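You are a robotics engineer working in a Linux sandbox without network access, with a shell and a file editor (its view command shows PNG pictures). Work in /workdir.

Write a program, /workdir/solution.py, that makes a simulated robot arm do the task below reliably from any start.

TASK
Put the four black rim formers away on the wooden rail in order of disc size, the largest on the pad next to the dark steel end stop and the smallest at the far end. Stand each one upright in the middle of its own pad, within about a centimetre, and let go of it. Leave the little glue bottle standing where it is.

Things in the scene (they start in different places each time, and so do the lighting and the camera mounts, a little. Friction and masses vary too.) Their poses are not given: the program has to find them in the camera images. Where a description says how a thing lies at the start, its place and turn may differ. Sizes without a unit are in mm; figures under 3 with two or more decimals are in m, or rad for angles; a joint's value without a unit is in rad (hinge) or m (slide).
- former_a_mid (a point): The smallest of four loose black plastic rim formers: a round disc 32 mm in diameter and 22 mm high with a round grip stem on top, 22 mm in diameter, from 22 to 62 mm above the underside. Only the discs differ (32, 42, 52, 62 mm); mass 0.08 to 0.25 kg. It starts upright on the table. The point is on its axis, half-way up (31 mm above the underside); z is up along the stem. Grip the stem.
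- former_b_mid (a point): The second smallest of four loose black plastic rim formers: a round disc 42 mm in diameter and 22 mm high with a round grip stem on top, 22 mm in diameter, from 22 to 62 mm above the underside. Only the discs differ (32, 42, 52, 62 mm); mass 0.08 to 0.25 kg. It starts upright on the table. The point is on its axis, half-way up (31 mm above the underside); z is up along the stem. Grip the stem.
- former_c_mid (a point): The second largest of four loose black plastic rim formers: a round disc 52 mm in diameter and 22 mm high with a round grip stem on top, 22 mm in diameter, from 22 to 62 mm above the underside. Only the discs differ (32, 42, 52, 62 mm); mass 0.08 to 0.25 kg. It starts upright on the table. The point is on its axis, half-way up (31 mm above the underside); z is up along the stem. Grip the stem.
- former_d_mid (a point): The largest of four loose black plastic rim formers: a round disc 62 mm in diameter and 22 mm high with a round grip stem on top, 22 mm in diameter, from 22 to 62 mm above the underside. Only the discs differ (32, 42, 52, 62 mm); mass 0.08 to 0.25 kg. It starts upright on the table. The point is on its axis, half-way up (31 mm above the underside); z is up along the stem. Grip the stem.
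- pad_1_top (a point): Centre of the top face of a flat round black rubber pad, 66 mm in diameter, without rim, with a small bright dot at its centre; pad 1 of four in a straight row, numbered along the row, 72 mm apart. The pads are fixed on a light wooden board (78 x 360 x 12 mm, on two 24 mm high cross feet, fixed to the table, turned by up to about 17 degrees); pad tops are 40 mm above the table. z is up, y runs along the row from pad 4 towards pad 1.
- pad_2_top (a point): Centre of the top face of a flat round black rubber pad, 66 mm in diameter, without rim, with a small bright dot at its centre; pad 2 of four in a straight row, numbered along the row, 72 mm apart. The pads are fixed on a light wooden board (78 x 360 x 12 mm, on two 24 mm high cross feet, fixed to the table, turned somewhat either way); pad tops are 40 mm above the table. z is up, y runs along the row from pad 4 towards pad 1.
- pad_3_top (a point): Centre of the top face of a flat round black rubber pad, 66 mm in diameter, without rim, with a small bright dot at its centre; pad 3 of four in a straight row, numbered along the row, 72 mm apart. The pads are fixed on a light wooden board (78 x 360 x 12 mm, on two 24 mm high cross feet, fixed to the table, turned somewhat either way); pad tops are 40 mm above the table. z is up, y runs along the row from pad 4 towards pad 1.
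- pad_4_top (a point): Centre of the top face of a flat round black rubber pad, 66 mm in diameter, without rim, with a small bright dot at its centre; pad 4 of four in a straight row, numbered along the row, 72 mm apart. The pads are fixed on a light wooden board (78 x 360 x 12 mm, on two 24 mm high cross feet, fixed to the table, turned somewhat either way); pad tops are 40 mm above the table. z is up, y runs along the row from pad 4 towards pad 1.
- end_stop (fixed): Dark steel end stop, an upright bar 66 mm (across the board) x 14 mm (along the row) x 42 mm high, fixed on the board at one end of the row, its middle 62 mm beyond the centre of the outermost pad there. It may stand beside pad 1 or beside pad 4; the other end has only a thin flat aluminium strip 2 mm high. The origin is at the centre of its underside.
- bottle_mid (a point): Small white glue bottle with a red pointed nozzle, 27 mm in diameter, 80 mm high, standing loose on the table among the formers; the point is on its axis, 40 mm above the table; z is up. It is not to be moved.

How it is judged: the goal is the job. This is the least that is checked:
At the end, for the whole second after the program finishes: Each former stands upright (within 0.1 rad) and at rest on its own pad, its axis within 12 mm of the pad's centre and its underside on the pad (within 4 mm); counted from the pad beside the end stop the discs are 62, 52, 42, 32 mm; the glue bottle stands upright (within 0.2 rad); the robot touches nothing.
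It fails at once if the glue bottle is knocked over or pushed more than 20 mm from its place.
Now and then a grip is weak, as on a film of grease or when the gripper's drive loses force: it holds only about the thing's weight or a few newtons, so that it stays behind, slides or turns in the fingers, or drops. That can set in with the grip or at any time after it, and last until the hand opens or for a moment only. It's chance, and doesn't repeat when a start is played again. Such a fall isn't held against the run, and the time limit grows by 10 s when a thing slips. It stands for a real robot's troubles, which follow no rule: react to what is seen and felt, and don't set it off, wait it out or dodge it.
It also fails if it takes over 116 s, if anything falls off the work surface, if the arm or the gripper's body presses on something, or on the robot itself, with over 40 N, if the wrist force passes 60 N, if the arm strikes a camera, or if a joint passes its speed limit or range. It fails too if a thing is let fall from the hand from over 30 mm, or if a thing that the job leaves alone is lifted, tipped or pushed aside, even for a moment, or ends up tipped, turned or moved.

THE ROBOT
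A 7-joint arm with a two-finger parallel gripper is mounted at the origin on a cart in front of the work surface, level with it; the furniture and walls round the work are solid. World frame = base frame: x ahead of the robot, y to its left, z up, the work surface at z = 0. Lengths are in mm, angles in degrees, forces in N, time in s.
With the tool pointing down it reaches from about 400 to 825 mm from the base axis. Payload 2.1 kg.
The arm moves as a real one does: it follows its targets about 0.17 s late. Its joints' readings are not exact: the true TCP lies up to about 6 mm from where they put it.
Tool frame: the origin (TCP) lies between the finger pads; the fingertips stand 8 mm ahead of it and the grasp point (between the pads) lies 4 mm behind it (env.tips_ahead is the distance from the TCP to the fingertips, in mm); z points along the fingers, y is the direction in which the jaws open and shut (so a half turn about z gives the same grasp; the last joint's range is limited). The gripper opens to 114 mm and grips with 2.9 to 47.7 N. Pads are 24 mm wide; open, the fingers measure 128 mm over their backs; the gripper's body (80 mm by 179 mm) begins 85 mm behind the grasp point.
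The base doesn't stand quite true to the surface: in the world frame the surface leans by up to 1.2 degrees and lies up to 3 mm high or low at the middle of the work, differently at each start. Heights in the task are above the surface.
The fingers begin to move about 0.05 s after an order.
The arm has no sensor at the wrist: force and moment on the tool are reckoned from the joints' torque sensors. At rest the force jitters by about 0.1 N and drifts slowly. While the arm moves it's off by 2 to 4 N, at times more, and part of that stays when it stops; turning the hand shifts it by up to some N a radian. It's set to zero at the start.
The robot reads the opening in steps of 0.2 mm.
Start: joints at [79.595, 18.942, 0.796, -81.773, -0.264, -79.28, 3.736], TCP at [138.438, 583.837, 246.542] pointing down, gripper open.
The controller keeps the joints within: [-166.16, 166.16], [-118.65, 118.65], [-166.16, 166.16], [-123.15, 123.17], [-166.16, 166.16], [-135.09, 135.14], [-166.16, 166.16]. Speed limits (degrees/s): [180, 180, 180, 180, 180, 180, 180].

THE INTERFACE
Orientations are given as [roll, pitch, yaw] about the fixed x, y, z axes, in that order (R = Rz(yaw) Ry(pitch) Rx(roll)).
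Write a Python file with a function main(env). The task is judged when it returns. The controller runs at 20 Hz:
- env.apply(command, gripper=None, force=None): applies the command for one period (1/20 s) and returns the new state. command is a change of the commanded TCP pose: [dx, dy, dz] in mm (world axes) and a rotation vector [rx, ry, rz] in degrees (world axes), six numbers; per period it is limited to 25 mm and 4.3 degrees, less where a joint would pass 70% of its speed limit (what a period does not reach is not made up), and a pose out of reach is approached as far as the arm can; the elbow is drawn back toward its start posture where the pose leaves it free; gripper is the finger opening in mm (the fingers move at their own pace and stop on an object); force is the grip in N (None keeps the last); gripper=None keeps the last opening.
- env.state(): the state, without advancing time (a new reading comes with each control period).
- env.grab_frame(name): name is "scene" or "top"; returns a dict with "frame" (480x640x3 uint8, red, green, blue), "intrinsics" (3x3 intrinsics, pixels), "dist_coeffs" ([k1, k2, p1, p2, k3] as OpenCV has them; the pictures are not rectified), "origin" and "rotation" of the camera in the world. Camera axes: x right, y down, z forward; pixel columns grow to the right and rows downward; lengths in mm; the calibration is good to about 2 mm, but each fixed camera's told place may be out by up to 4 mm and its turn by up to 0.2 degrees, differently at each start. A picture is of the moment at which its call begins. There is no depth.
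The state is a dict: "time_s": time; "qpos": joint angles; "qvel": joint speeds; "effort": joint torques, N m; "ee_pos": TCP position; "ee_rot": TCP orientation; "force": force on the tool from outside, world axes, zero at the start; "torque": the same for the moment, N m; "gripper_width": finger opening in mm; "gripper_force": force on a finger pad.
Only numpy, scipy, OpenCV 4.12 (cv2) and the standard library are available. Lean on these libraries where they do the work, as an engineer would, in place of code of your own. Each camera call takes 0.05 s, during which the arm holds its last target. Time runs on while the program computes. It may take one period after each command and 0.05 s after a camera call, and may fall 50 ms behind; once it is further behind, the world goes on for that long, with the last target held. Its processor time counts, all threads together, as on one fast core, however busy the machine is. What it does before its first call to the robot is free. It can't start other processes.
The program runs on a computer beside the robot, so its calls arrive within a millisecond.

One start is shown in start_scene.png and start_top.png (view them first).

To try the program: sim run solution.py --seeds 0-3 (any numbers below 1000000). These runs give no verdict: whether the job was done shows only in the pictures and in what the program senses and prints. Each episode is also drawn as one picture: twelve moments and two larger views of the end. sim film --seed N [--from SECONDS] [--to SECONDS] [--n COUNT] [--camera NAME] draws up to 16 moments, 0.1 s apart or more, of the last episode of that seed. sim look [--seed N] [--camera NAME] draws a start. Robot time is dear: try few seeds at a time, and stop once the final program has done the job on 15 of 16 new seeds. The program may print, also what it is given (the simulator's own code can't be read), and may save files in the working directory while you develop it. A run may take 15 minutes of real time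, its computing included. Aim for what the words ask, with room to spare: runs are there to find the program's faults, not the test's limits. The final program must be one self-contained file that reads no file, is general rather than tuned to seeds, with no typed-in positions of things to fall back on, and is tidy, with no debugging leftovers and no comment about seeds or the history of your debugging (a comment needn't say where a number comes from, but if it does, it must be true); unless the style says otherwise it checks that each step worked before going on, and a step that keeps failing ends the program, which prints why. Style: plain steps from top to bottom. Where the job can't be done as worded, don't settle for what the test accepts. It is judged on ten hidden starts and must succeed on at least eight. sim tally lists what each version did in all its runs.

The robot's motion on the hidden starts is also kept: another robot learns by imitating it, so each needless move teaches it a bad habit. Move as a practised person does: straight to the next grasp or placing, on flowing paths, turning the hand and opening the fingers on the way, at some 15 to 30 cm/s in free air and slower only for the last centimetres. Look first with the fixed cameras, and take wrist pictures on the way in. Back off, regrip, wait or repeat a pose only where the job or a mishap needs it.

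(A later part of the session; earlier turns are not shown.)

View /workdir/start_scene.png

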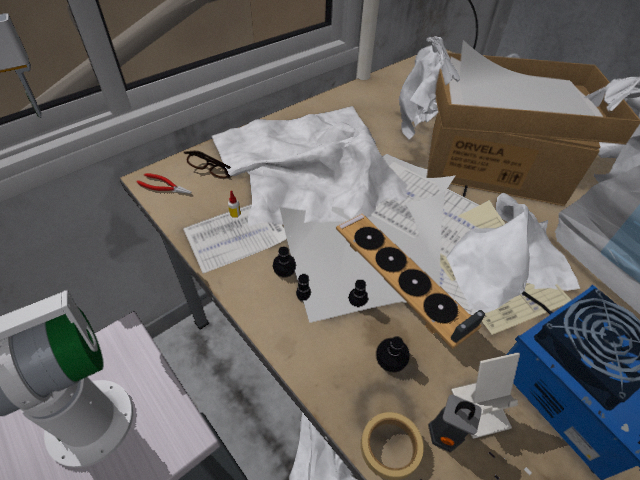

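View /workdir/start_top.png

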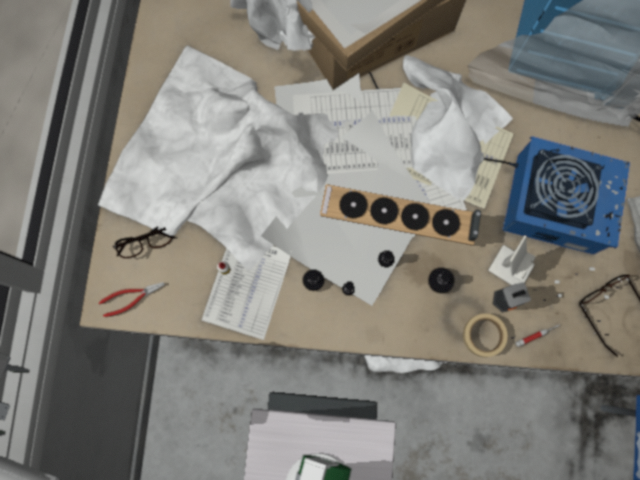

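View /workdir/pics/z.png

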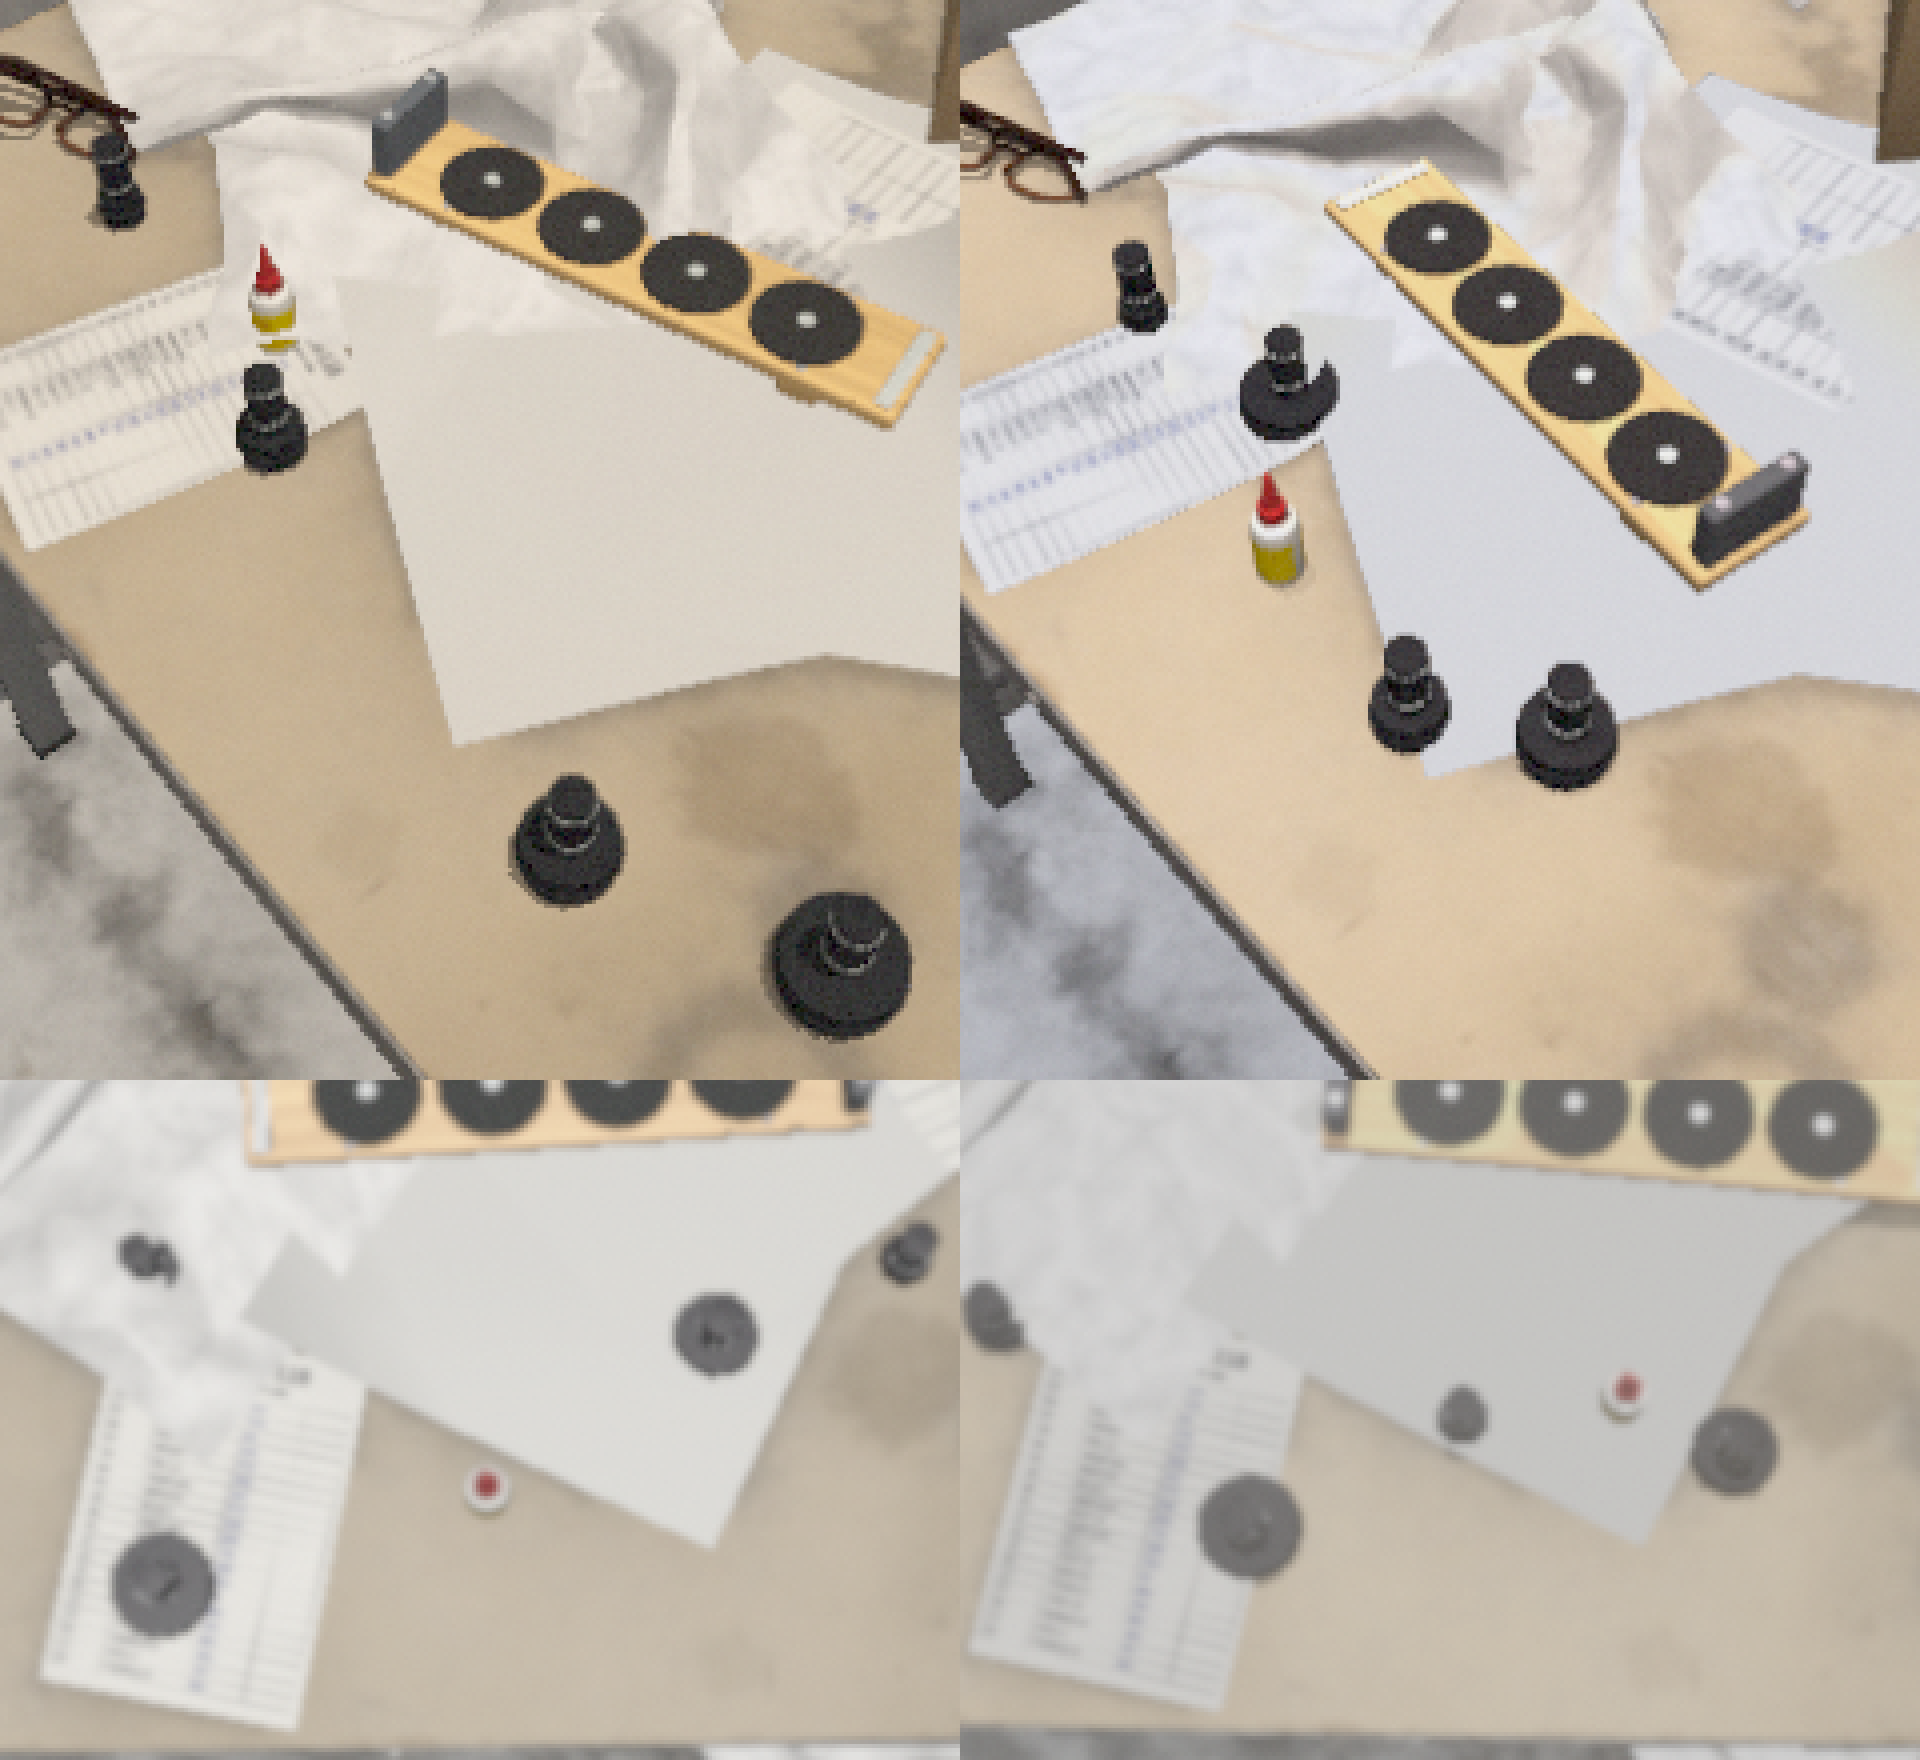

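```bash
cd /workdir; cat > vis.py <<'E'
import itertools

import cv2
import numpy as np
from scipy import ndimage, optimize
from scipy.spatial.transform import Rotation

# Sizes in mm, from the task description.
DISCS = (62, 52, 42, 32)            # counted from the end stop
DISC_H, STEM_R, FORMER_H = 22, 11, 62
PAD_R, PAD_PITCH, PAD_H = 33, 72, 40
STOP_OFFSET, STOP_TOP = 62, 78
BOTTLE_R, BOTTLE_H = 13.5, 80
UP = np.array([0.0, 0.0, 1.0])

# The part of the work surface that is searched, as a grid seen from above.
CELL = 2.0
GRID = np.stack(np.meshgrid(np.arange(290, 860, CELL), np.arange(-480, 520, CELL), indexing="ij"), -1)


class Failure(Exception):
    """A step that cannot be completed."""


def unit(v):
    return v / max(np.linalg.norm(v), 1e-9)


def at_height(xy, z):
    xy = np.asarray(xy, float)[..., :2]
    return np.concatenate([xy, np.broadcast_to(z, xy.shape[:-1])[..., None]], -1)


def sample(image, uv):
    return ndimage.map_coordinates(image, [uv[..., 1], uv[..., 0]], order=1, mode="nearest")


class Camera:
    """A fixed camera with its first picture."""

    def __init__(self, name, shot):
        self.name = name
        self.K, self.dist = np.array(shot["intrinsics"]), np.array(shot["dist_coeffs"])
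        self.origin = np.array(shot["origin"], float)
        self.R = Rotation.from_euler("xyz", shot["rotation"], degrees=True).as_matrix()
        self.first = shot["frame"]
        self.black = self.light = None

    def project(self, points):
        c = (points - self.origin) @ self.R
        xy = c[..., :2] / c[..., 2:]
        r2 = (xy ** 2).sum(-1, keepdims=True)
        xy = xy * (1 + self.dist[0] * r2 + self.dist[1] * r2 ** 2)
        return xy * np.diag(self.K)[:2] + self.K[:2, 2]

    def ray(self, uv):
        xy = cv2.undistortPoints(np.array([[uv]], float), self.K, self.dist).ravel()
        return unit(self.R @ np.append(xy, 1))

    def plan_view(self, image, z):
        uv = self.project(at_height(GRID, z)).astype(np.float32)
        return cv2.remap(image, uv, None, cv2.INTER_LINEAR)

    def darkness(self, frame):
        """1 where the picture is as black as the pads, 0 on the table and in its shadows."""
        level = (brightness(frame) - self.black) / (self.light - self.black)
        return np.clip((0.6 - level) / 0.4, 0, 1).astype(np.float32)


def brightness(frame):
    return cv2.max(cv2.max(frame[..., 0], frame[..., 1]), frame[..., 2]).astype(np.float32)


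def triangulate(cameras, pixels, z_guess=None):
    """The point nearest to the rays, drawn towards an expected height if one is given."""
    A, b = np.zeros((3, 3)), np.zeros(3)
    for camera, uv in zip(cameras, pixels):
        d = camera.ray(uv)
        across = np.eye(3) - np.outer(d, d)
        A, b = A + across, b + across @ camera.origin
    if z_guess is not None:
        A[2, 2] += 1
        b[2] += z_guess
    return np.linalg.solve(A, b)


def peaks(score, spacing, count):
    """Grid cells of the highest local maxima."""
    cells = np.argwhere(score == ndimage.maximum_filter(score, int(spacing / CELL)))
    return cells[np.argsort(-score[tuple(cells.T)])[:count]]


def radius_map(reach):
    r = np.arange(-reach, reach + 1, CELL)
    return np.hypot(*np.meshgrid(r, r))


def bright_dot(camera, point):
    """Sub-pixel place of the bright dot of the pad that lies near a point."""
    image = brightness(camera.first)
    offsets = np.stack(np.meshgrid(*[np.arange(-17, 17.1, 0.5)] * 2), -1).reshape(-1, 2)
    offsets = at_height(offsets[np.hypot(*offsets.T) <= 17], 0)
    for reach in (1.0, 0.7):
        values = sample(image, camera.project(point + reach * offsets))
        weights = np.maximum(values - (values.max() + np.median(values)) / 2, 0)
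        point = point + reach * np.average(offsets, axis=0, weights=weights + 1e-9)
    return camera.project(point)


def find_pads(cameras):
    """Pad centres, from the end stop on. Also brings the two cameras into agreement."""
    scene, top = cameras
    r = radius_map(38)
    pattern = ((r < 5) | (r > PAD_R)).astype(np.float32)
    view = top.plan_view(brightness(top.first), PAD_H)
    score = cv2.matchTemplate(np.pad(view, len(r) // 2, "edge"), pattern, cv2.TM_CCOEFF_NORMED)
    cells = peaks(score, 50, 12)
    best, row = 0, None
    for a, b in itertools.combinations(cells, 2):
        if abs(np.linalg.norm(a - b) * CELL - 3 * PAD_PITCH) < 10:
            line = np.linspace(a, b, 4).round().astype(int)
            if score[tuple(line.T)].min() > best:
                best, row = score[tuple(line.T)].min(), at_height(GRID[tuple(line.T)], PAD_H)
    if best < 0.5:
        raise Failure("the rail's four pads are not in sight")

    # The scene camera may be out against the top one: find the shift that puts it on the pads.
    angles = np.linspace(0, 2 * np.pi, 16, endpoint=False)
    ring = at_height(np.c_[np.cos(angles), np.sin(angles)], 0)
    shifts = at_height(np.array(list(itertools.product(range(-24, 25, 2), repeat=2))), 0)
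    centres, image = row + shifts[:, None], brightness(scene.first)
    match = (sample(image, scene.project(centres)).mean(1)
             - 2 * sample(image, scene.project(centres[:, :, None] + 25 * ring)).mean((1, 2)))
    dots = [(bright_dot(scene, p + shifts[match.argmax()]), bright_dot(top, p)) for p in row]

    middle = np.array([triangulate(cameras, pair, PAD_H) for pair in dots])
    for i, camera in enumerate(cameras):
        misses = []
        for point, pair in zip(middle, dots):
            d, v = camera.ray(pair[i]), point - camera.origin
            misses.append(v - d * (d @ v))
        camera.origin += np.mean(misses, axis=0)
        print('shift',np.mean(misses, axis=0).round(1),end=' ')
    pads = np.array([triangulate(cameras, pair) for pair in dots])
    print('raw',np.linalg.norm(np.diff(pads,axis=0),axis=1).round(1),pads[:,2].round(1),round(best,2))
    along = unit(np.polyfit(np.arange(4), pads, 1)[0])
    pads = pads.mean(0) + np.outer(np.arange(4) - 1.5, along) * PAD_PITCH

    for camera in cameras:
        image = brightness(camera.first)
        camera.black = np.median(sample(image, camera.project(pads[:, None] + 20 * ring)))
        camera.light = np.median(camera.plan_view(image, 0))
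    across = np.outer(np.linspace(-20, 20, 9), np.cross(UP, along))
    ends = [pads[0] - STOP_OFFSET * along, pads[3] + STOP_OFFSET * along]
    ends = [sum(sample(brightness(c.first), c.project(end + across + 17 * UP)).mean() for c in cameras)
            for end in ends]
    print('ends',np.round(ends),[(c.black,c.light) for c in cameras])
    if min(ends) > 0.75 * max(ends):
        raise Failure("cannot tell at which end of the rail the end stop is")
    return pads if ends[0] < ends[1] else pads[::-1]


def outline(camera, base, axis, disc):
    """Outlines in the picture of the disc and of the stem of a former."""
    u = unit(np.cross(axis, [0.6, 0.8, 0] if abs(axis[2]) > 0.7 else UP))
    angles = np.linspace(0, 2 * np.pi, 32, endpoint=False)
    ring = np.outer(np.cos(angles), u) + np.outer(np.sin(angles), np.cross(axis, u))
    parts = ((disc / 2, 0, DISC_H), (STEM_R, DISC_H, FORMER_H))
    return [cv2.convexHull(camera.project(np.vstack([base + r * ring + h * axis for h in (low, high)]))
                           .astype(np.float32))[:, 0] for r, low, high in parts]


def fit_former(cameras, evidence, base, axis, disc, reach=(16, 16, 10)):
    """Slide a former's silhouette over the pictures, near a given pose.

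    Evidence is positive where a pixel speaks for a former and negative where it speaks against.
    Returns the best place of the underside's centre, and its score (1 is a perfect match).
    """
    zoom, margin = 2, 16
    responses, total = [], 0
    for camera, weights in zip(cameras, evidence):
        hulls = outline(camera, base, axis, disc)
        corner = np.vstack(hulls).min(0) - 1
        size = np.ceil(np.vstack(hulls).max(0) + 1 - corner).astype(int)
        mask = np.zeros(size[::-1] * zoom * 4, np.uint8)
        for hull in hulls:
            cv2.fillConvexPoly(mask, ((hull - corner) * zoom * 4 + 1.5).round().astype(np.int32), 255)
        mask = cv2.resize(mask, tuple(size * zoom), interpolation=cv2.INTER_AREA).astype(np.float32) / 255
        crop = np.array([[1 / zoom, 0, corner[0] - margin], [0, 1 / zoom, corner[1] - margin]])
        patch = cv2.warpAffine(weights, crop, tuple((size + 2 * margin) * zoom),
                               flags=cv2.INTER_LINEAR | cv2.WARP_INVERSE_MAP)
        responses.append(cv2.matchTemplate(patch, mask, cv2.TM_CCORR))
        total += mask.sum()
    middle = base + 20 * axis
    shift = np.zeros(3)
    for span, count in ((np.array(reach), 13), (np.minimum(reach, 2), 9)):
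        shifts = shift + np.stack(np.meshgrid(*[np.linspace(-s, s, count) for s in span]), -1).reshape(-1, 3)
        score = sum(sample(response, (c.project(middle + shifts) - c.project(middle) + margin) * zoom)
                    for c, response in zip(cameras, responses))
        shift = shifts[score.argmax()]
    return base + shift, score.max() / total, score.max()


def surround(camera, dark, base, axis, disc):
    """Mean darkness in a thin band round a former's silhouette."""
    mask = np.zeros(dark.shape, np.uint8)
    for hull in outline(camera, base, axis, disc):
        cv2.fillConvexPoly(mask, hull.round().astype(np.int32), 1)
    band = cv2.dilate(mask, np.ones((7, 7))) - cv2.dilate(mask, np.ones((3, 3)))
    return cv2.mean(dark, band)[0]


def off_rail(points, pads, margin):
    along = unit(pads[3, :2] - pads[0, :2])
    rel = points[..., :2] - pads[:, :2].mean(0)
    return (abs(rel @ along) > 180 + margin) | (abs(rel @ [-along[1], along[0]]) > 39 + margin)


def find_formers(cameras, pads):
    """Undersides of the four standing formers, in the order of DISCS."""
    dark = [c.darkness(c.first) for c in cameras]
    # Cloth and paper can hide part of a disc, so a light pixel counts for less than a dark one.
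    evidence = [1.5 * d - 0.5 for d in dark]
    column = np.min([np.mean([c.plan_view(d, z) for z in (20, 35, 50)], 0) for c, d in zip(cameras, dark)], 0)
    r = radius_map(56)
    kernel = (r < 10) / (r < 10).sum() - ((r > 44) & (r < 56)) / ((r > 44) & (r < 56)).sum()
    score = cv2.filter2D(column, -1, kernel) * off_rail(GRID, pads, 10)
    found = []
    for cell in peaks(score, 50, 8):
        fits = [fit_former(cameras, evidence, at_height(GRID[tuple(cell)], 0), UP, d, (24,24,10)) for d in DISCS]
        i = np.argmax([f[2] for f in fits])
        rim = max(surround(c, d, fits[i][0], UP, DISCS[i]) for c, d in zip(cameras, dark))
        print('  ',round(score[tuple(cell)],2),fits[i][0].round(1),DISCS[i],np.round([f[1] for f in fits],2),np.round([f[2] for f in fits]),round(rim,2))
        found.append((fits[i][1] - 2*rim, fits))
    found = sorted(found, key=lambda f: -f[0])[:4]
    _, order = optimize.linear_sum_assignment(np.array([[f[2] for f in fits] for _, fits in found]).T, maximize=True)
    return [found[j][1][i][0] for i, j in enumerate(order)]


def find_bottle(cameras):
    """Foot of the glue bottle: the one place where both cameras see red at the nozzle's height."""
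    views = []
    for camera in cameras:
        r, g, b = cv2.split(camera.first.astype(np.float32))
        red = np.clip((r - g - abs(g - b)) / (r + 30), 0, 1)
        views.append(cv2.GaussianBlur(camera.plan_view(red, 63), None, 2))
    score = views[0] * views[1]
    cell = np.unravel_index(score.argmax(), score.shape)
    print('bottle',[(GRID[tuple(c)],score[tuple(c)].round(3)) for c in peaks(score,50,3)])
    return at_height(GRID[cell], 0)
E
cat > tv.py <<'E'
import pickle,sys,time,glob
from vis import *
ims=[]
for fn in sorted(glob.glob('data/*.pkl')):
    d=pickle.load(open(fn,'rb')); print('==',fn); t=time.process_time()
    cams=[Camera(n,d[n][0]) for n in ('scene','top')]
    pads=find_pads(cams); F=find_formers(cams,pads); b=find_bottle(cams); print(time.process_time()-t)
E
OMP_NUM_THREADS=1 python3 tv.py
```

```text
== data/000.pkl
shift [ 1.2 -0.5  0.6] shift [-1.2  0.5 -0.4] raw [72.4 72.  72.1] [41.4 40.8 38.9 37.8] 0.91
ends [146. 421.] [(np.float32(51.101067), np.float32(172.53125)), (np.float32(34.655342), np.float32(166.65625))]
   1.0 [441.5  10.5   2. ] 52 [0.45 0.76 0.98 0.99] [2554. 3226. 2986. 2099.] 0.0
   1.0 [461.  288.   10.5] 42 [0.19 0.41 0.74 0.94] [ 923. 1509. 1978. 1828.] 0.0
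   0.99 [ 473.5 -273.    -7. ] 62 [0.88 0.99 0.99 0.99] [6161. 5160. 3707. 2635.] 0.0
   0.99 [570.  32.  10.] 32 [-0.08  0.06  0.27  0.56] [-402.  230.  759. 1143.] 0.0
   0.93 [ 442.5 -395.    -3.2] 62 [0.49 0.58 0.64 0.67] [4024. 3512. 2797. 2069.] 0.33
   0.71 [ 615. -499.   -2.] 62 [0.75 0.77 0.82 0.86] [6202. 4824. 3838. 2988.] 0.66
   0.68 [486.5 482.   12. ] 62 [0.28 0.3  0.37 0.43] [1234. 1019.  933.  808.] 0.36
   0.51 [ 715.5 -436.    12. ] 62 [0.6  0.64 0.71 0.75] [4356. 3565. 2987. 2371.] 0.59
bottle [(array([360., 436.]), np.float32(0.16)), (array([406., 180.]), np.float32(0.121)), (array([352., 508.]), np.float32(0.005))]
0.536407919
== data/001.pkl
shift [-1.9  2.9  0.6] shift [ 1.9 -2.9  0.5] raw [71.6 72.  71.5] [38.4 38.6 38.7 39.8] 0.9
ends [376. 133.] [(np.float32(25.66246), np.float32(168.1001)), (np.float32(34.886093), np.float32(169.13672))]
   1.0 [ 456.5 -279.5   -3. ] 62 [0.89 1.   1.   1.  ] [6493. 5343. 3803. 2685.] 0.0
   1.0 [ 455.5 -279.5    1.8] 62 [0.89 1.   1.   1.  ] [6501. 5332. 3797. 2675.] 0.0
   1.0 [ 456.5 -279.5   -3. ] 62 [0.89 1.   1.   1.  ] [6492. 5313. 3790. 2668.] 0.0
   1.0 [ 403.5 -162.     4.7] 52 [0.46 0.79 0.99 0.99] [3118. 3951. 3484. 2399.] 0.0
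   0.98 [443.5 124.5   3.7] 42 [0.15 0.36 0.69 0.95] [ 787. 1451. 1997. 1923.] 0.0
   0.97 [482.5 345.5   3.7] 32 [0.1  0.25 0.48 0.76] [ 465.  905. 1267. 1487.] 0.14
   0.92 [ 437.5 -382.     4. ] 62 [0.45 0.61 0.75 0.83] [3847. 3714. 3244. 2528.] 0.25
   0.7 [ 612.5 -488.     4.5] 62 [0.7  0.72 0.77 0.82] [5911. 4609. 3661. 2869.] 0.57
bottle [(array([354., 438.]), np.float32(0.195)), (array([492., 188.]), np.float32(0.177)), (array([502., 378.]), np.float32(0.001))]
0.506394054
== data/002.pkl
shift [ 2.8 -1.2  1.4] shift [-2.8  1.2 -0.9] raw [72.1 72.2 71.8] [38.3 39.  39.6 40.9] 0.89
ends [419. 114.] [(np.float32(22.484638), np.float32(174.46875)), (np.float32(30.007326), np.float32(175.68652))]
   1.0 [364.  215.5   4.3] 52 [0.65 0.93 0.97 0.98] [3408. 3645. 2771. 1984.] 0.0
   1.0 [364.  215.5   4.7] 52 [0.65 0.93 0.97 0.98] [3411. 3646. 2771. 1984.] 0.0
   1.0 [364.  215.5   4.3] 52 [0.66 0.93 0.97 0.98] [3412. 3646. 2771. 1979.] 0.0
   1.0 [364.  215.5   4.7] 52 [0.66 0.93 0.97 0.98] [3413. 3646. 2772. 1982.] 0.0
   1.0 [364.  215.5   4.3] 52 [0.66 0.93 0.97 0.98] [3419. 3650. 2768. 1983.] 0.0
   1.0 [364.  216.    3.8] 52 [0.66 0.93 0.97 0.98] [3416. 3645. 2772. 1978.] 0.0
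   1.0 [364.  215.5   4.7] 52 [0.66 0.93 0.97 0.98] [3419. 3643. 2772. 1978.] 0.0
   1.0 [364.  215.    4.7] 52 [0.66 0.93 0.97 0.98] [3423. 3644. 2767. 1980.] 0.0
bottle [(array([356., 436.]), np.float32(0.192)), (array([434., 202.]), np.float32(0.169)), (array([358., 502.]), np.float32(0.005))]
0.48637497500000015
== data/003.pkl
shift [ 0.5 -1.3 -0.4] shift [-0.5  1.3 -0.2] raw [71.6 72.2 72.1] [40.8 40.9 40.6 40.2] 0.93
ends [123. 384.] [(np.float32(25.832378), np.float32(160.69678)), (np.float32(36.024467), np.float32(169.28125))]
   0.99 [521. -95.   3.] 42 [0.3  0.57 0.88 0.95] [1723. 2433. 2732. 2121.] 0.0
   0.98 [ 566.  -205.5   -2.7] 32 [-0.02  0.14  0.37  0.7 ] [-113.  642. 1263. 1709.] 0.0
   0.93 [ 441.  -391.5  -12. ] 52 [0.33 0.48 0.55 0.59] [2787. 2939. 2423. 1849.] 0.17
   0.93 [ 3.830e+02  2.195e+02 -3.000e-01] 52 [0.58 0.84 0.89 0.92] [3026. 3288. 2538. 1843.] 0.0
   0.9 [564.5 229.5  11. ] 32 [-0.16 -0.05  0.11  0.31] [-737. -176.  280.  591.] 0.0
   0.7 [ 615.5 -496.5   -2. ] 62 [0.68 0.69 0.75 0.8 ] [5577. 4373. 3560. 2786.] 0.54
   0.67 [ 724. -427.   12.] 62 [0.64 0.67 0.71 0.78] [4372. 3550. 2830. 2338.] 0.57
   0.53 [482. 477.  11.] 62 [0.28 0.32 0.29 0.35] [1225. 1069.  741.  667.] 0.38
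bottle [(array([342., 438.]), np.float32(0.168)), (array([430.,  36.]), np.float32(0.141)), (array([346., 506.]), np.float32(0.004))]
0.4885855499999998
== data/004.pkl
shift [-1.7 -0.2 -1.3] shift [1.7 0.2 0.5] raw [71.8 71.9 72.2] [40.4 40.2 41.3 41.7] 0.91
ends [381. 148.] [(np.float32(43.164227), np.float32(182.72266)), (np.float32(30.744884), np.float32(174.93896))]
   1.0 [556.   -9.    3.3] 52 [0.67 0.93 0.98 0.99] [3544. 3720. 2812. 2012.] 0.0
   1.0 [464.5 299.    1.3] 42 [0.18 0.4  0.72 0.94] [ 873. 1473. 1935. 1829.] 0.0
   1.0 [ 404.5 -228.5   -3. ] 52 [0.46 0.81 0.99 1.  ] [3157. 4039. 3493. 2412.] 0.0
   0.99 [422.   25.5   3. ] 32 [-0.04  0.12  0.36  0.74] [-216.  494. 1077. 1515.] 0.0
   0.95 [ 436. -391.   -9.] 52 [0.37 0.53 0.62 0.67] [2943. 3020. 2514. 1927.] 0.17
   0.71 [ 614.  -460.5   11.5] 62 [0.76 0.77 0.8  0.85] [5616. 4327. 3340. 2603.] 0.65
   0.67 [ 722.  -427.5    7.7] 62 [0.69 0.72 0.74 0.82] [4593. 3622. 2844. 2321.] 0.59
   0.63 [ 624.5 -418.     6.3] 62 [0.62 0.65 0.69 0.74] [4247. 3365. 2675. 2094.] 0.56
bottle [(array([348., 442.]), np.float32(0.175)), (array([466., 150.]), np.float32(0.127)), (array([354., 504.]), np.float32(0.009))]
0.46859918899999986
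== data/005.pkl
shift [-0.8  0.  -0.6] shift [ 0.8 -0.   0.3] raw [72.  71.8 71.9] [41.9 40.8 39.7 39. ] 0.92
ends [345. 125.] [(np.float32(25.793625), np.float32(196.43457)), (np.float32(32.427666), np.float32(180.87793))]
   1.0 [500.  142.5   6.2] 52 [0.54 0.81 0.91 0.96] [2789. 3138. 2582. 1925.] 0.01
   0.99 [418.  -57.   -5.3] 42 [0.14 0.36 0.69 0.95] [ 883. 1649. 2272. 2159.] 0.0
   0.99 [ 462.5 -120.5   -3.7] 52 [0.41 0.72 0.96 0.98] [2547. 3318. 3215. 2317.] 0.0
   0.98 [480.5 260.    5.5] 32 [-0.06  0.08  0.29  0.57] [-303.  283.  774. 1125.] 0.0
   0.94 [ 442.5 -385.5   -2.2] 62 [0.38 0.51 0.58 0.66] [3281. 3249. 2646. 2098.] 0.2
   0.73 [ 613.5 -460.    10.3] 62 [0.78 0.8  0.84 0.89] [6260. 4899. 3866. 3001.] 0.64
   0.67 [ 718.5 -425.     9.5] 62 [0.68 0.72 0.74 0.82] [4741. 3843. 2996. 2486.] 0.53
   0.59 [ 624.  -414.     7.3] 62 [0.57 0.59 0.63 0.68] [4147. 3226. 2618. 2092.] 0.5
bottle [(array([356., 434.]), np.float32(0.203)), (array([426.,  56.]), np.float32(0.178)), (array([354., 502.]), np.float32(0.005))]
0.5051529060000002
== data/006.pkl
shift [-0.4 -1.3 -0.8] shift [0.4 1.3 0. ] raw [72.  72.3 71.6] [41.3 41.  40.8 40.3] 0.92
ends [162. 399.] [(np.float32(51.82216), np.float32(189.39062)), (np.float32(59.26644), np.float32(166.4375))]
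   1.0 [ 457.  -139.5    4. ] 52 [0.47 0.8  0.99 1.  ] [2866. 3623. 3195. 2232.] 0.0
   1.0 [407.5 134.5   7. ] 62 [0.79 0.99 0.99 1.  ] [4178. 3927. 2847. 1978.] 0.0
   0.99 [473.   16.    8.5] 32 [-0.07  0.07  0.28  0.62] [-400.  278.  823. 1246.] 0.01
   0.94 [523.  286.5   4.7] 32 [0.02 0.19 0.43 0.66] [ 110.  665. 1089. 1226.] 0.0
   0.92 [ 438.5 -389.     5.3] 62 [0.44 0.59 0.68 0.75] [3581. 3466. 2805. 2172.] 0.22
   0.71 [ 619.5 -466.     9. ] 62 [0.8  0.82 0.87 0.92] [6077. 4724. 3702. 2862.] 0.67
   0.64 [ 722.  -427.     8.7] 62 [0.73 0.75 0.78 0.84] [4897. 3873. 2992. 2414.] 0.62
   0.6 [ 629. -416.    8.] 62 [0.62 0.64 0.69 0.75] [4299. 3347. 2697. 2148.] 0.54
bottle [(array([362., 432.]), np.float32(0.194)), (array([484., -76.]), np.float32(0.105)), (array([352., 506.]), np.float32(0.006))]
0.4586291959999995
== data/007.pkl
shift [ 1.7 -0.   1.3] shift [-1.7  0.  -0.5] raw [72.4 72.  72. ] [40.8 39.8 38.6 37.2] 0.92
ends [136. 422.] [(np.float32(44.685455), np.float32(187.58789)), (np.float32(28.455296), np.float32(163.89453))]
   1.0 [398.5 136.5   2. ] 52 [0.41 0.71 0.96 0.98] [2276. 2956. 2900. 2060.] 0.0
   1.0 [451.5  64.5   1.3] 62 [0.78 0.98 0.99 0.99] [4320. 4076. 2989. 2095.] 0.0
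   0.99 [533.5 -77.5   2.7] 32 [0.05 0.24 0.51 0.8 ] [ 306. 1012. 1594. 1780.] 0.01
   0.98 [569.5 211.    8.7] 32 [-0.1   0.03  0.23  0.49] [-455.  123.  598.  944.] 0.0
   0.94 [ 441.5 -388.    -1.3] 62 [0.44 0.58 0.64 0.69] [3672. 3584. 2837. 2199.] 0.17
   0.71 [ 616.5 -467.5    6.8] 62 [0.77 0.79 0.84 0.88] [5977. 4663. 3724. 2906.] 0.66
   0.68 [ 613.5 -499.5   -4. ] 62 [0.77 0.79 0.84 0.89] [6325. 4952. 3964. 3091.] 0.64
   0.67 [ 720. -424.   12.] 62 [0.7  0.72 0.77 0.85] [4698. 3734. 3023. 2491.] 0.53
bottle [(array([356., 434.]), np.float32(0.182)), (array([ 420., -196.]), np.float32(0.119)), (array([348., 508.]), np.float32(0.006))]
0.5350713310000001
== data/008.pkl
shift [-1.5 -0.1 -1.1] shift [1.5 0.1 0.4] raw [72.1 72.  71.8] [39.7 41.  40.8 41.4] 0.92
ends [156. 419.] [(np.float32(52.627644), np.float32(193.72656)), (np.float32(34.885044), np.float32(182.96875))]
   1.0 [ 557.5 -170.5    3.3] 52 [0.42 0.73 0.98 0.99] [2466. 3179. 3088. 2254.] 0.0
   1.0 [366.5 280.    8. ] 32 [-0.07  0.07  0.29  0.6 ] [-350.  280.  804. 1197.] 0.0
   1.0 [453.   69.    1.3] 62 [0.78 0.99 0.99 1.  ] [4189. 3947. 2865. 2003.] 0.0
   0.99 [482.5 -19.    3.5] 32 [0.1  0.3  0.61 0.9 ] [ 546. 1238. 1803. 1868.] 0.01
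   0.95 [ 442.  -391.     9.8] 62 [0.39 0.54 0.62 0.68] [3099. 3089. 2582. 1983.] 0.18
   0.7 [ 619.  -463.5    6.3] 62 [0.78 0.79 0.83 0.88] [5665. 4410. 3473. 2707.] 0.64
   0.67 [ 612.5 -486.5   10.3] 62 [0.79 0.8  0.84 0.89] [6006. 4673. 3665. 2865.] 0.62
   0.65 [ 730.  -431.     4.3] 62 [0.7  0.73 0.74 0.82] [4492. 3596. 2774. 2274.] 0.68
bottle [(array([342., 448.]), np.float32(0.191)), (array([ 418., -116.]), np.float32(0.146)), (array([350., 508.]), np.float32(0.008))]
0.4618414639999999
== data/009.pkl
shift [ 2.7 -1.1  1.4] shift [-2.7  1.1 -0.9] raw [72.1 72.1 72. ] [39.6 39.7 39.7 39.1] 0.92
ends [445. 169.] [(np.float32(29.842476), np.float32(189.15625)), (np.float32(35.88649), np.float32(175.73145))]
   1.0 [415.5 209.5   4.7] 42 [0.39 0.68 0.95 0.98] [2035. 2669. 2705. 1978.] 0.01
   1.0 [521. 298.   0.] 52 [0.38 0.61 0.78 0.89] [1824. 2180. 2065. 1713.] 0.05
   0.99 [477.5 -35.    0.7] 32 [0.1  0.3  0.61 0.9 ] [ 550. 1271. 1862. 1948.] 0.03
   0.98 [467.   35.5   1.2] 32 [-0.01  0.15  0.38  0.71] [ -66.  607. 1133. 1476.] 0.03
   0.91 [ 436.5 -387.     9.5] 62 [0.47 0.63 0.71 0.8 ] [3871. 3748. 3025. 2402.] 0.2
   0.71 [ 619.5 -459.5    9.8] 62 [0.77 0.79 0.83 0.88] [5901. 4612. 3625. 2821.] 0.62
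   0.67 [ 734.  -427.5    2. ] 62 [0.67 0.7  0.73 0.8 ] [4468. 3649. 2846. 2357.] 0.53
   0.58 [ 630. -412.   12.] 62 [0.54 0.53 0.57 0.61] [3731. 2819. 2261. 1783.] 0.51
bottle [(array([350., 444.]), np.float32(0.2)), (array([ 446., -232.]), np.float32(0.172)), (array([504., 378.]), np.float32(0.003))]
0.45984844499999955
== data/010.pkl
shift [-0.8 -0.5 -0.9] shift [0.8 0.5 0.2] raw [72.  71.8 72. ] [41.8 41.1 40.  39.9] 0.92
ends [413. 155.] [(np.float32(58.120007), np.float32(176.2207)), (np.float32(52.643593), np.float32(171.5415))]
   1.0 [ 470.5 -117.     1.7] 62 [0.76 0.98 1.   0.99] [4575. 4415. 3221. 2260.] 0.0
   1.0 [ 546.5 -255.    -1.5] 52 [0.51 0.83 0.98 0.98] [3264. 3983. 3438. 2486.] 0.0
   0.98 [408.5 298.5   8.3] 32 [-0.02  0.14  0.37  0.7 ] [ -78.  525. 1024. 1386.] 0.0
   0.98 [445.   71.5   6.3] 42 [0.19 0.41 0.75 0.94] [ 998. 1649. 2167. 1911.] 0.0
   0.93 [ 446. -383.  -10.] 62 [0.51 0.6  0.69 0.76] [4110. 3540. 2928. 2290.] 0.22
   0.7 [ 615.  -461.5   12. ] 62 [0.79 0.81 0.84 0.9 ] [5990. 4643. 3643. 2850.] 0.66
   0.67 [ 607.5 -497.    11.5] 62 [0.8  0.82 0.85 0.9 ] [6412. 4996. 3903. 3041.] 0.69
   0.66 [ 736.  -427.     2.3] 62 [0.72 0.75 0.77 0.84] [4780. 3799. 2968. 2419.] 0.68
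bottle [(array([358., 440.]), np.float32(0.151)), (array([462.,   8.]), np.float32(0.1)), (array([354., 508.]), np.float32(0.005))]
0.48484740299999984
== data/011.pkl
shift [-0.4  0.4 -0.1] shift [ 0.4 -0.4  0.1] raw [72.  71.8 71.8] [38.9 39.9 40.4 40.6] 0.89
ends [389. 122.] [(np.float32(20.311123), np.float32(143.61768)), (np.float32(31.178389), np.float32(163.4043))]
   1.0 [440.5 194.5  -3. ] 52 [0.67 0.95 0.98 0.99] [3492. 3708. 2773. 1971.] 0.0
   1.0 [515.   86.    2.7] 42 [0.31 0.58 0.89 0.94] [1609. 2250. 2499. 1903.] 0.0
   0.99 [441.5 -34.   -1.3] 32 [0.12 0.32 0.63 0.92] [ 674. 1379. 1949. 1990.] 0.05
   0.98 [ 378. -178.    0.] 32 [0.01 0.17 0.41 0.74] [  80.  852. 1453. 1815.] 0.06
   0.86 [ 430.  -394.5   -3. ] 62 [0.45 0.61 0.69 0.7 ] [3685. 3624. 2951. 2130.] 0.27
   0.69 [ 609.  -485.5    7. ] 62 [0.6  0.62 0.68 0.73] [4760. 3812. 3133. 2469.] 0.57
   0.57 [ 464.5 -272.5   10.3] 62 [0.42 0.49 0.55 0.58] [2950. 2524. 2060. 1554.] 0.44
   0.56 [ 710.5 -441.    12. ] 62 [0.54 0.6  0.66 0.7 ] [3789. 3274. 2737. 2165.] 0.48
bottle [(array([336., 440.]), np.float32(0.177)), (array([402.,  78.]), np.float32(0.148)), (array([346., 496.]), np.float32(0.009))]
0.4336667639999998
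```

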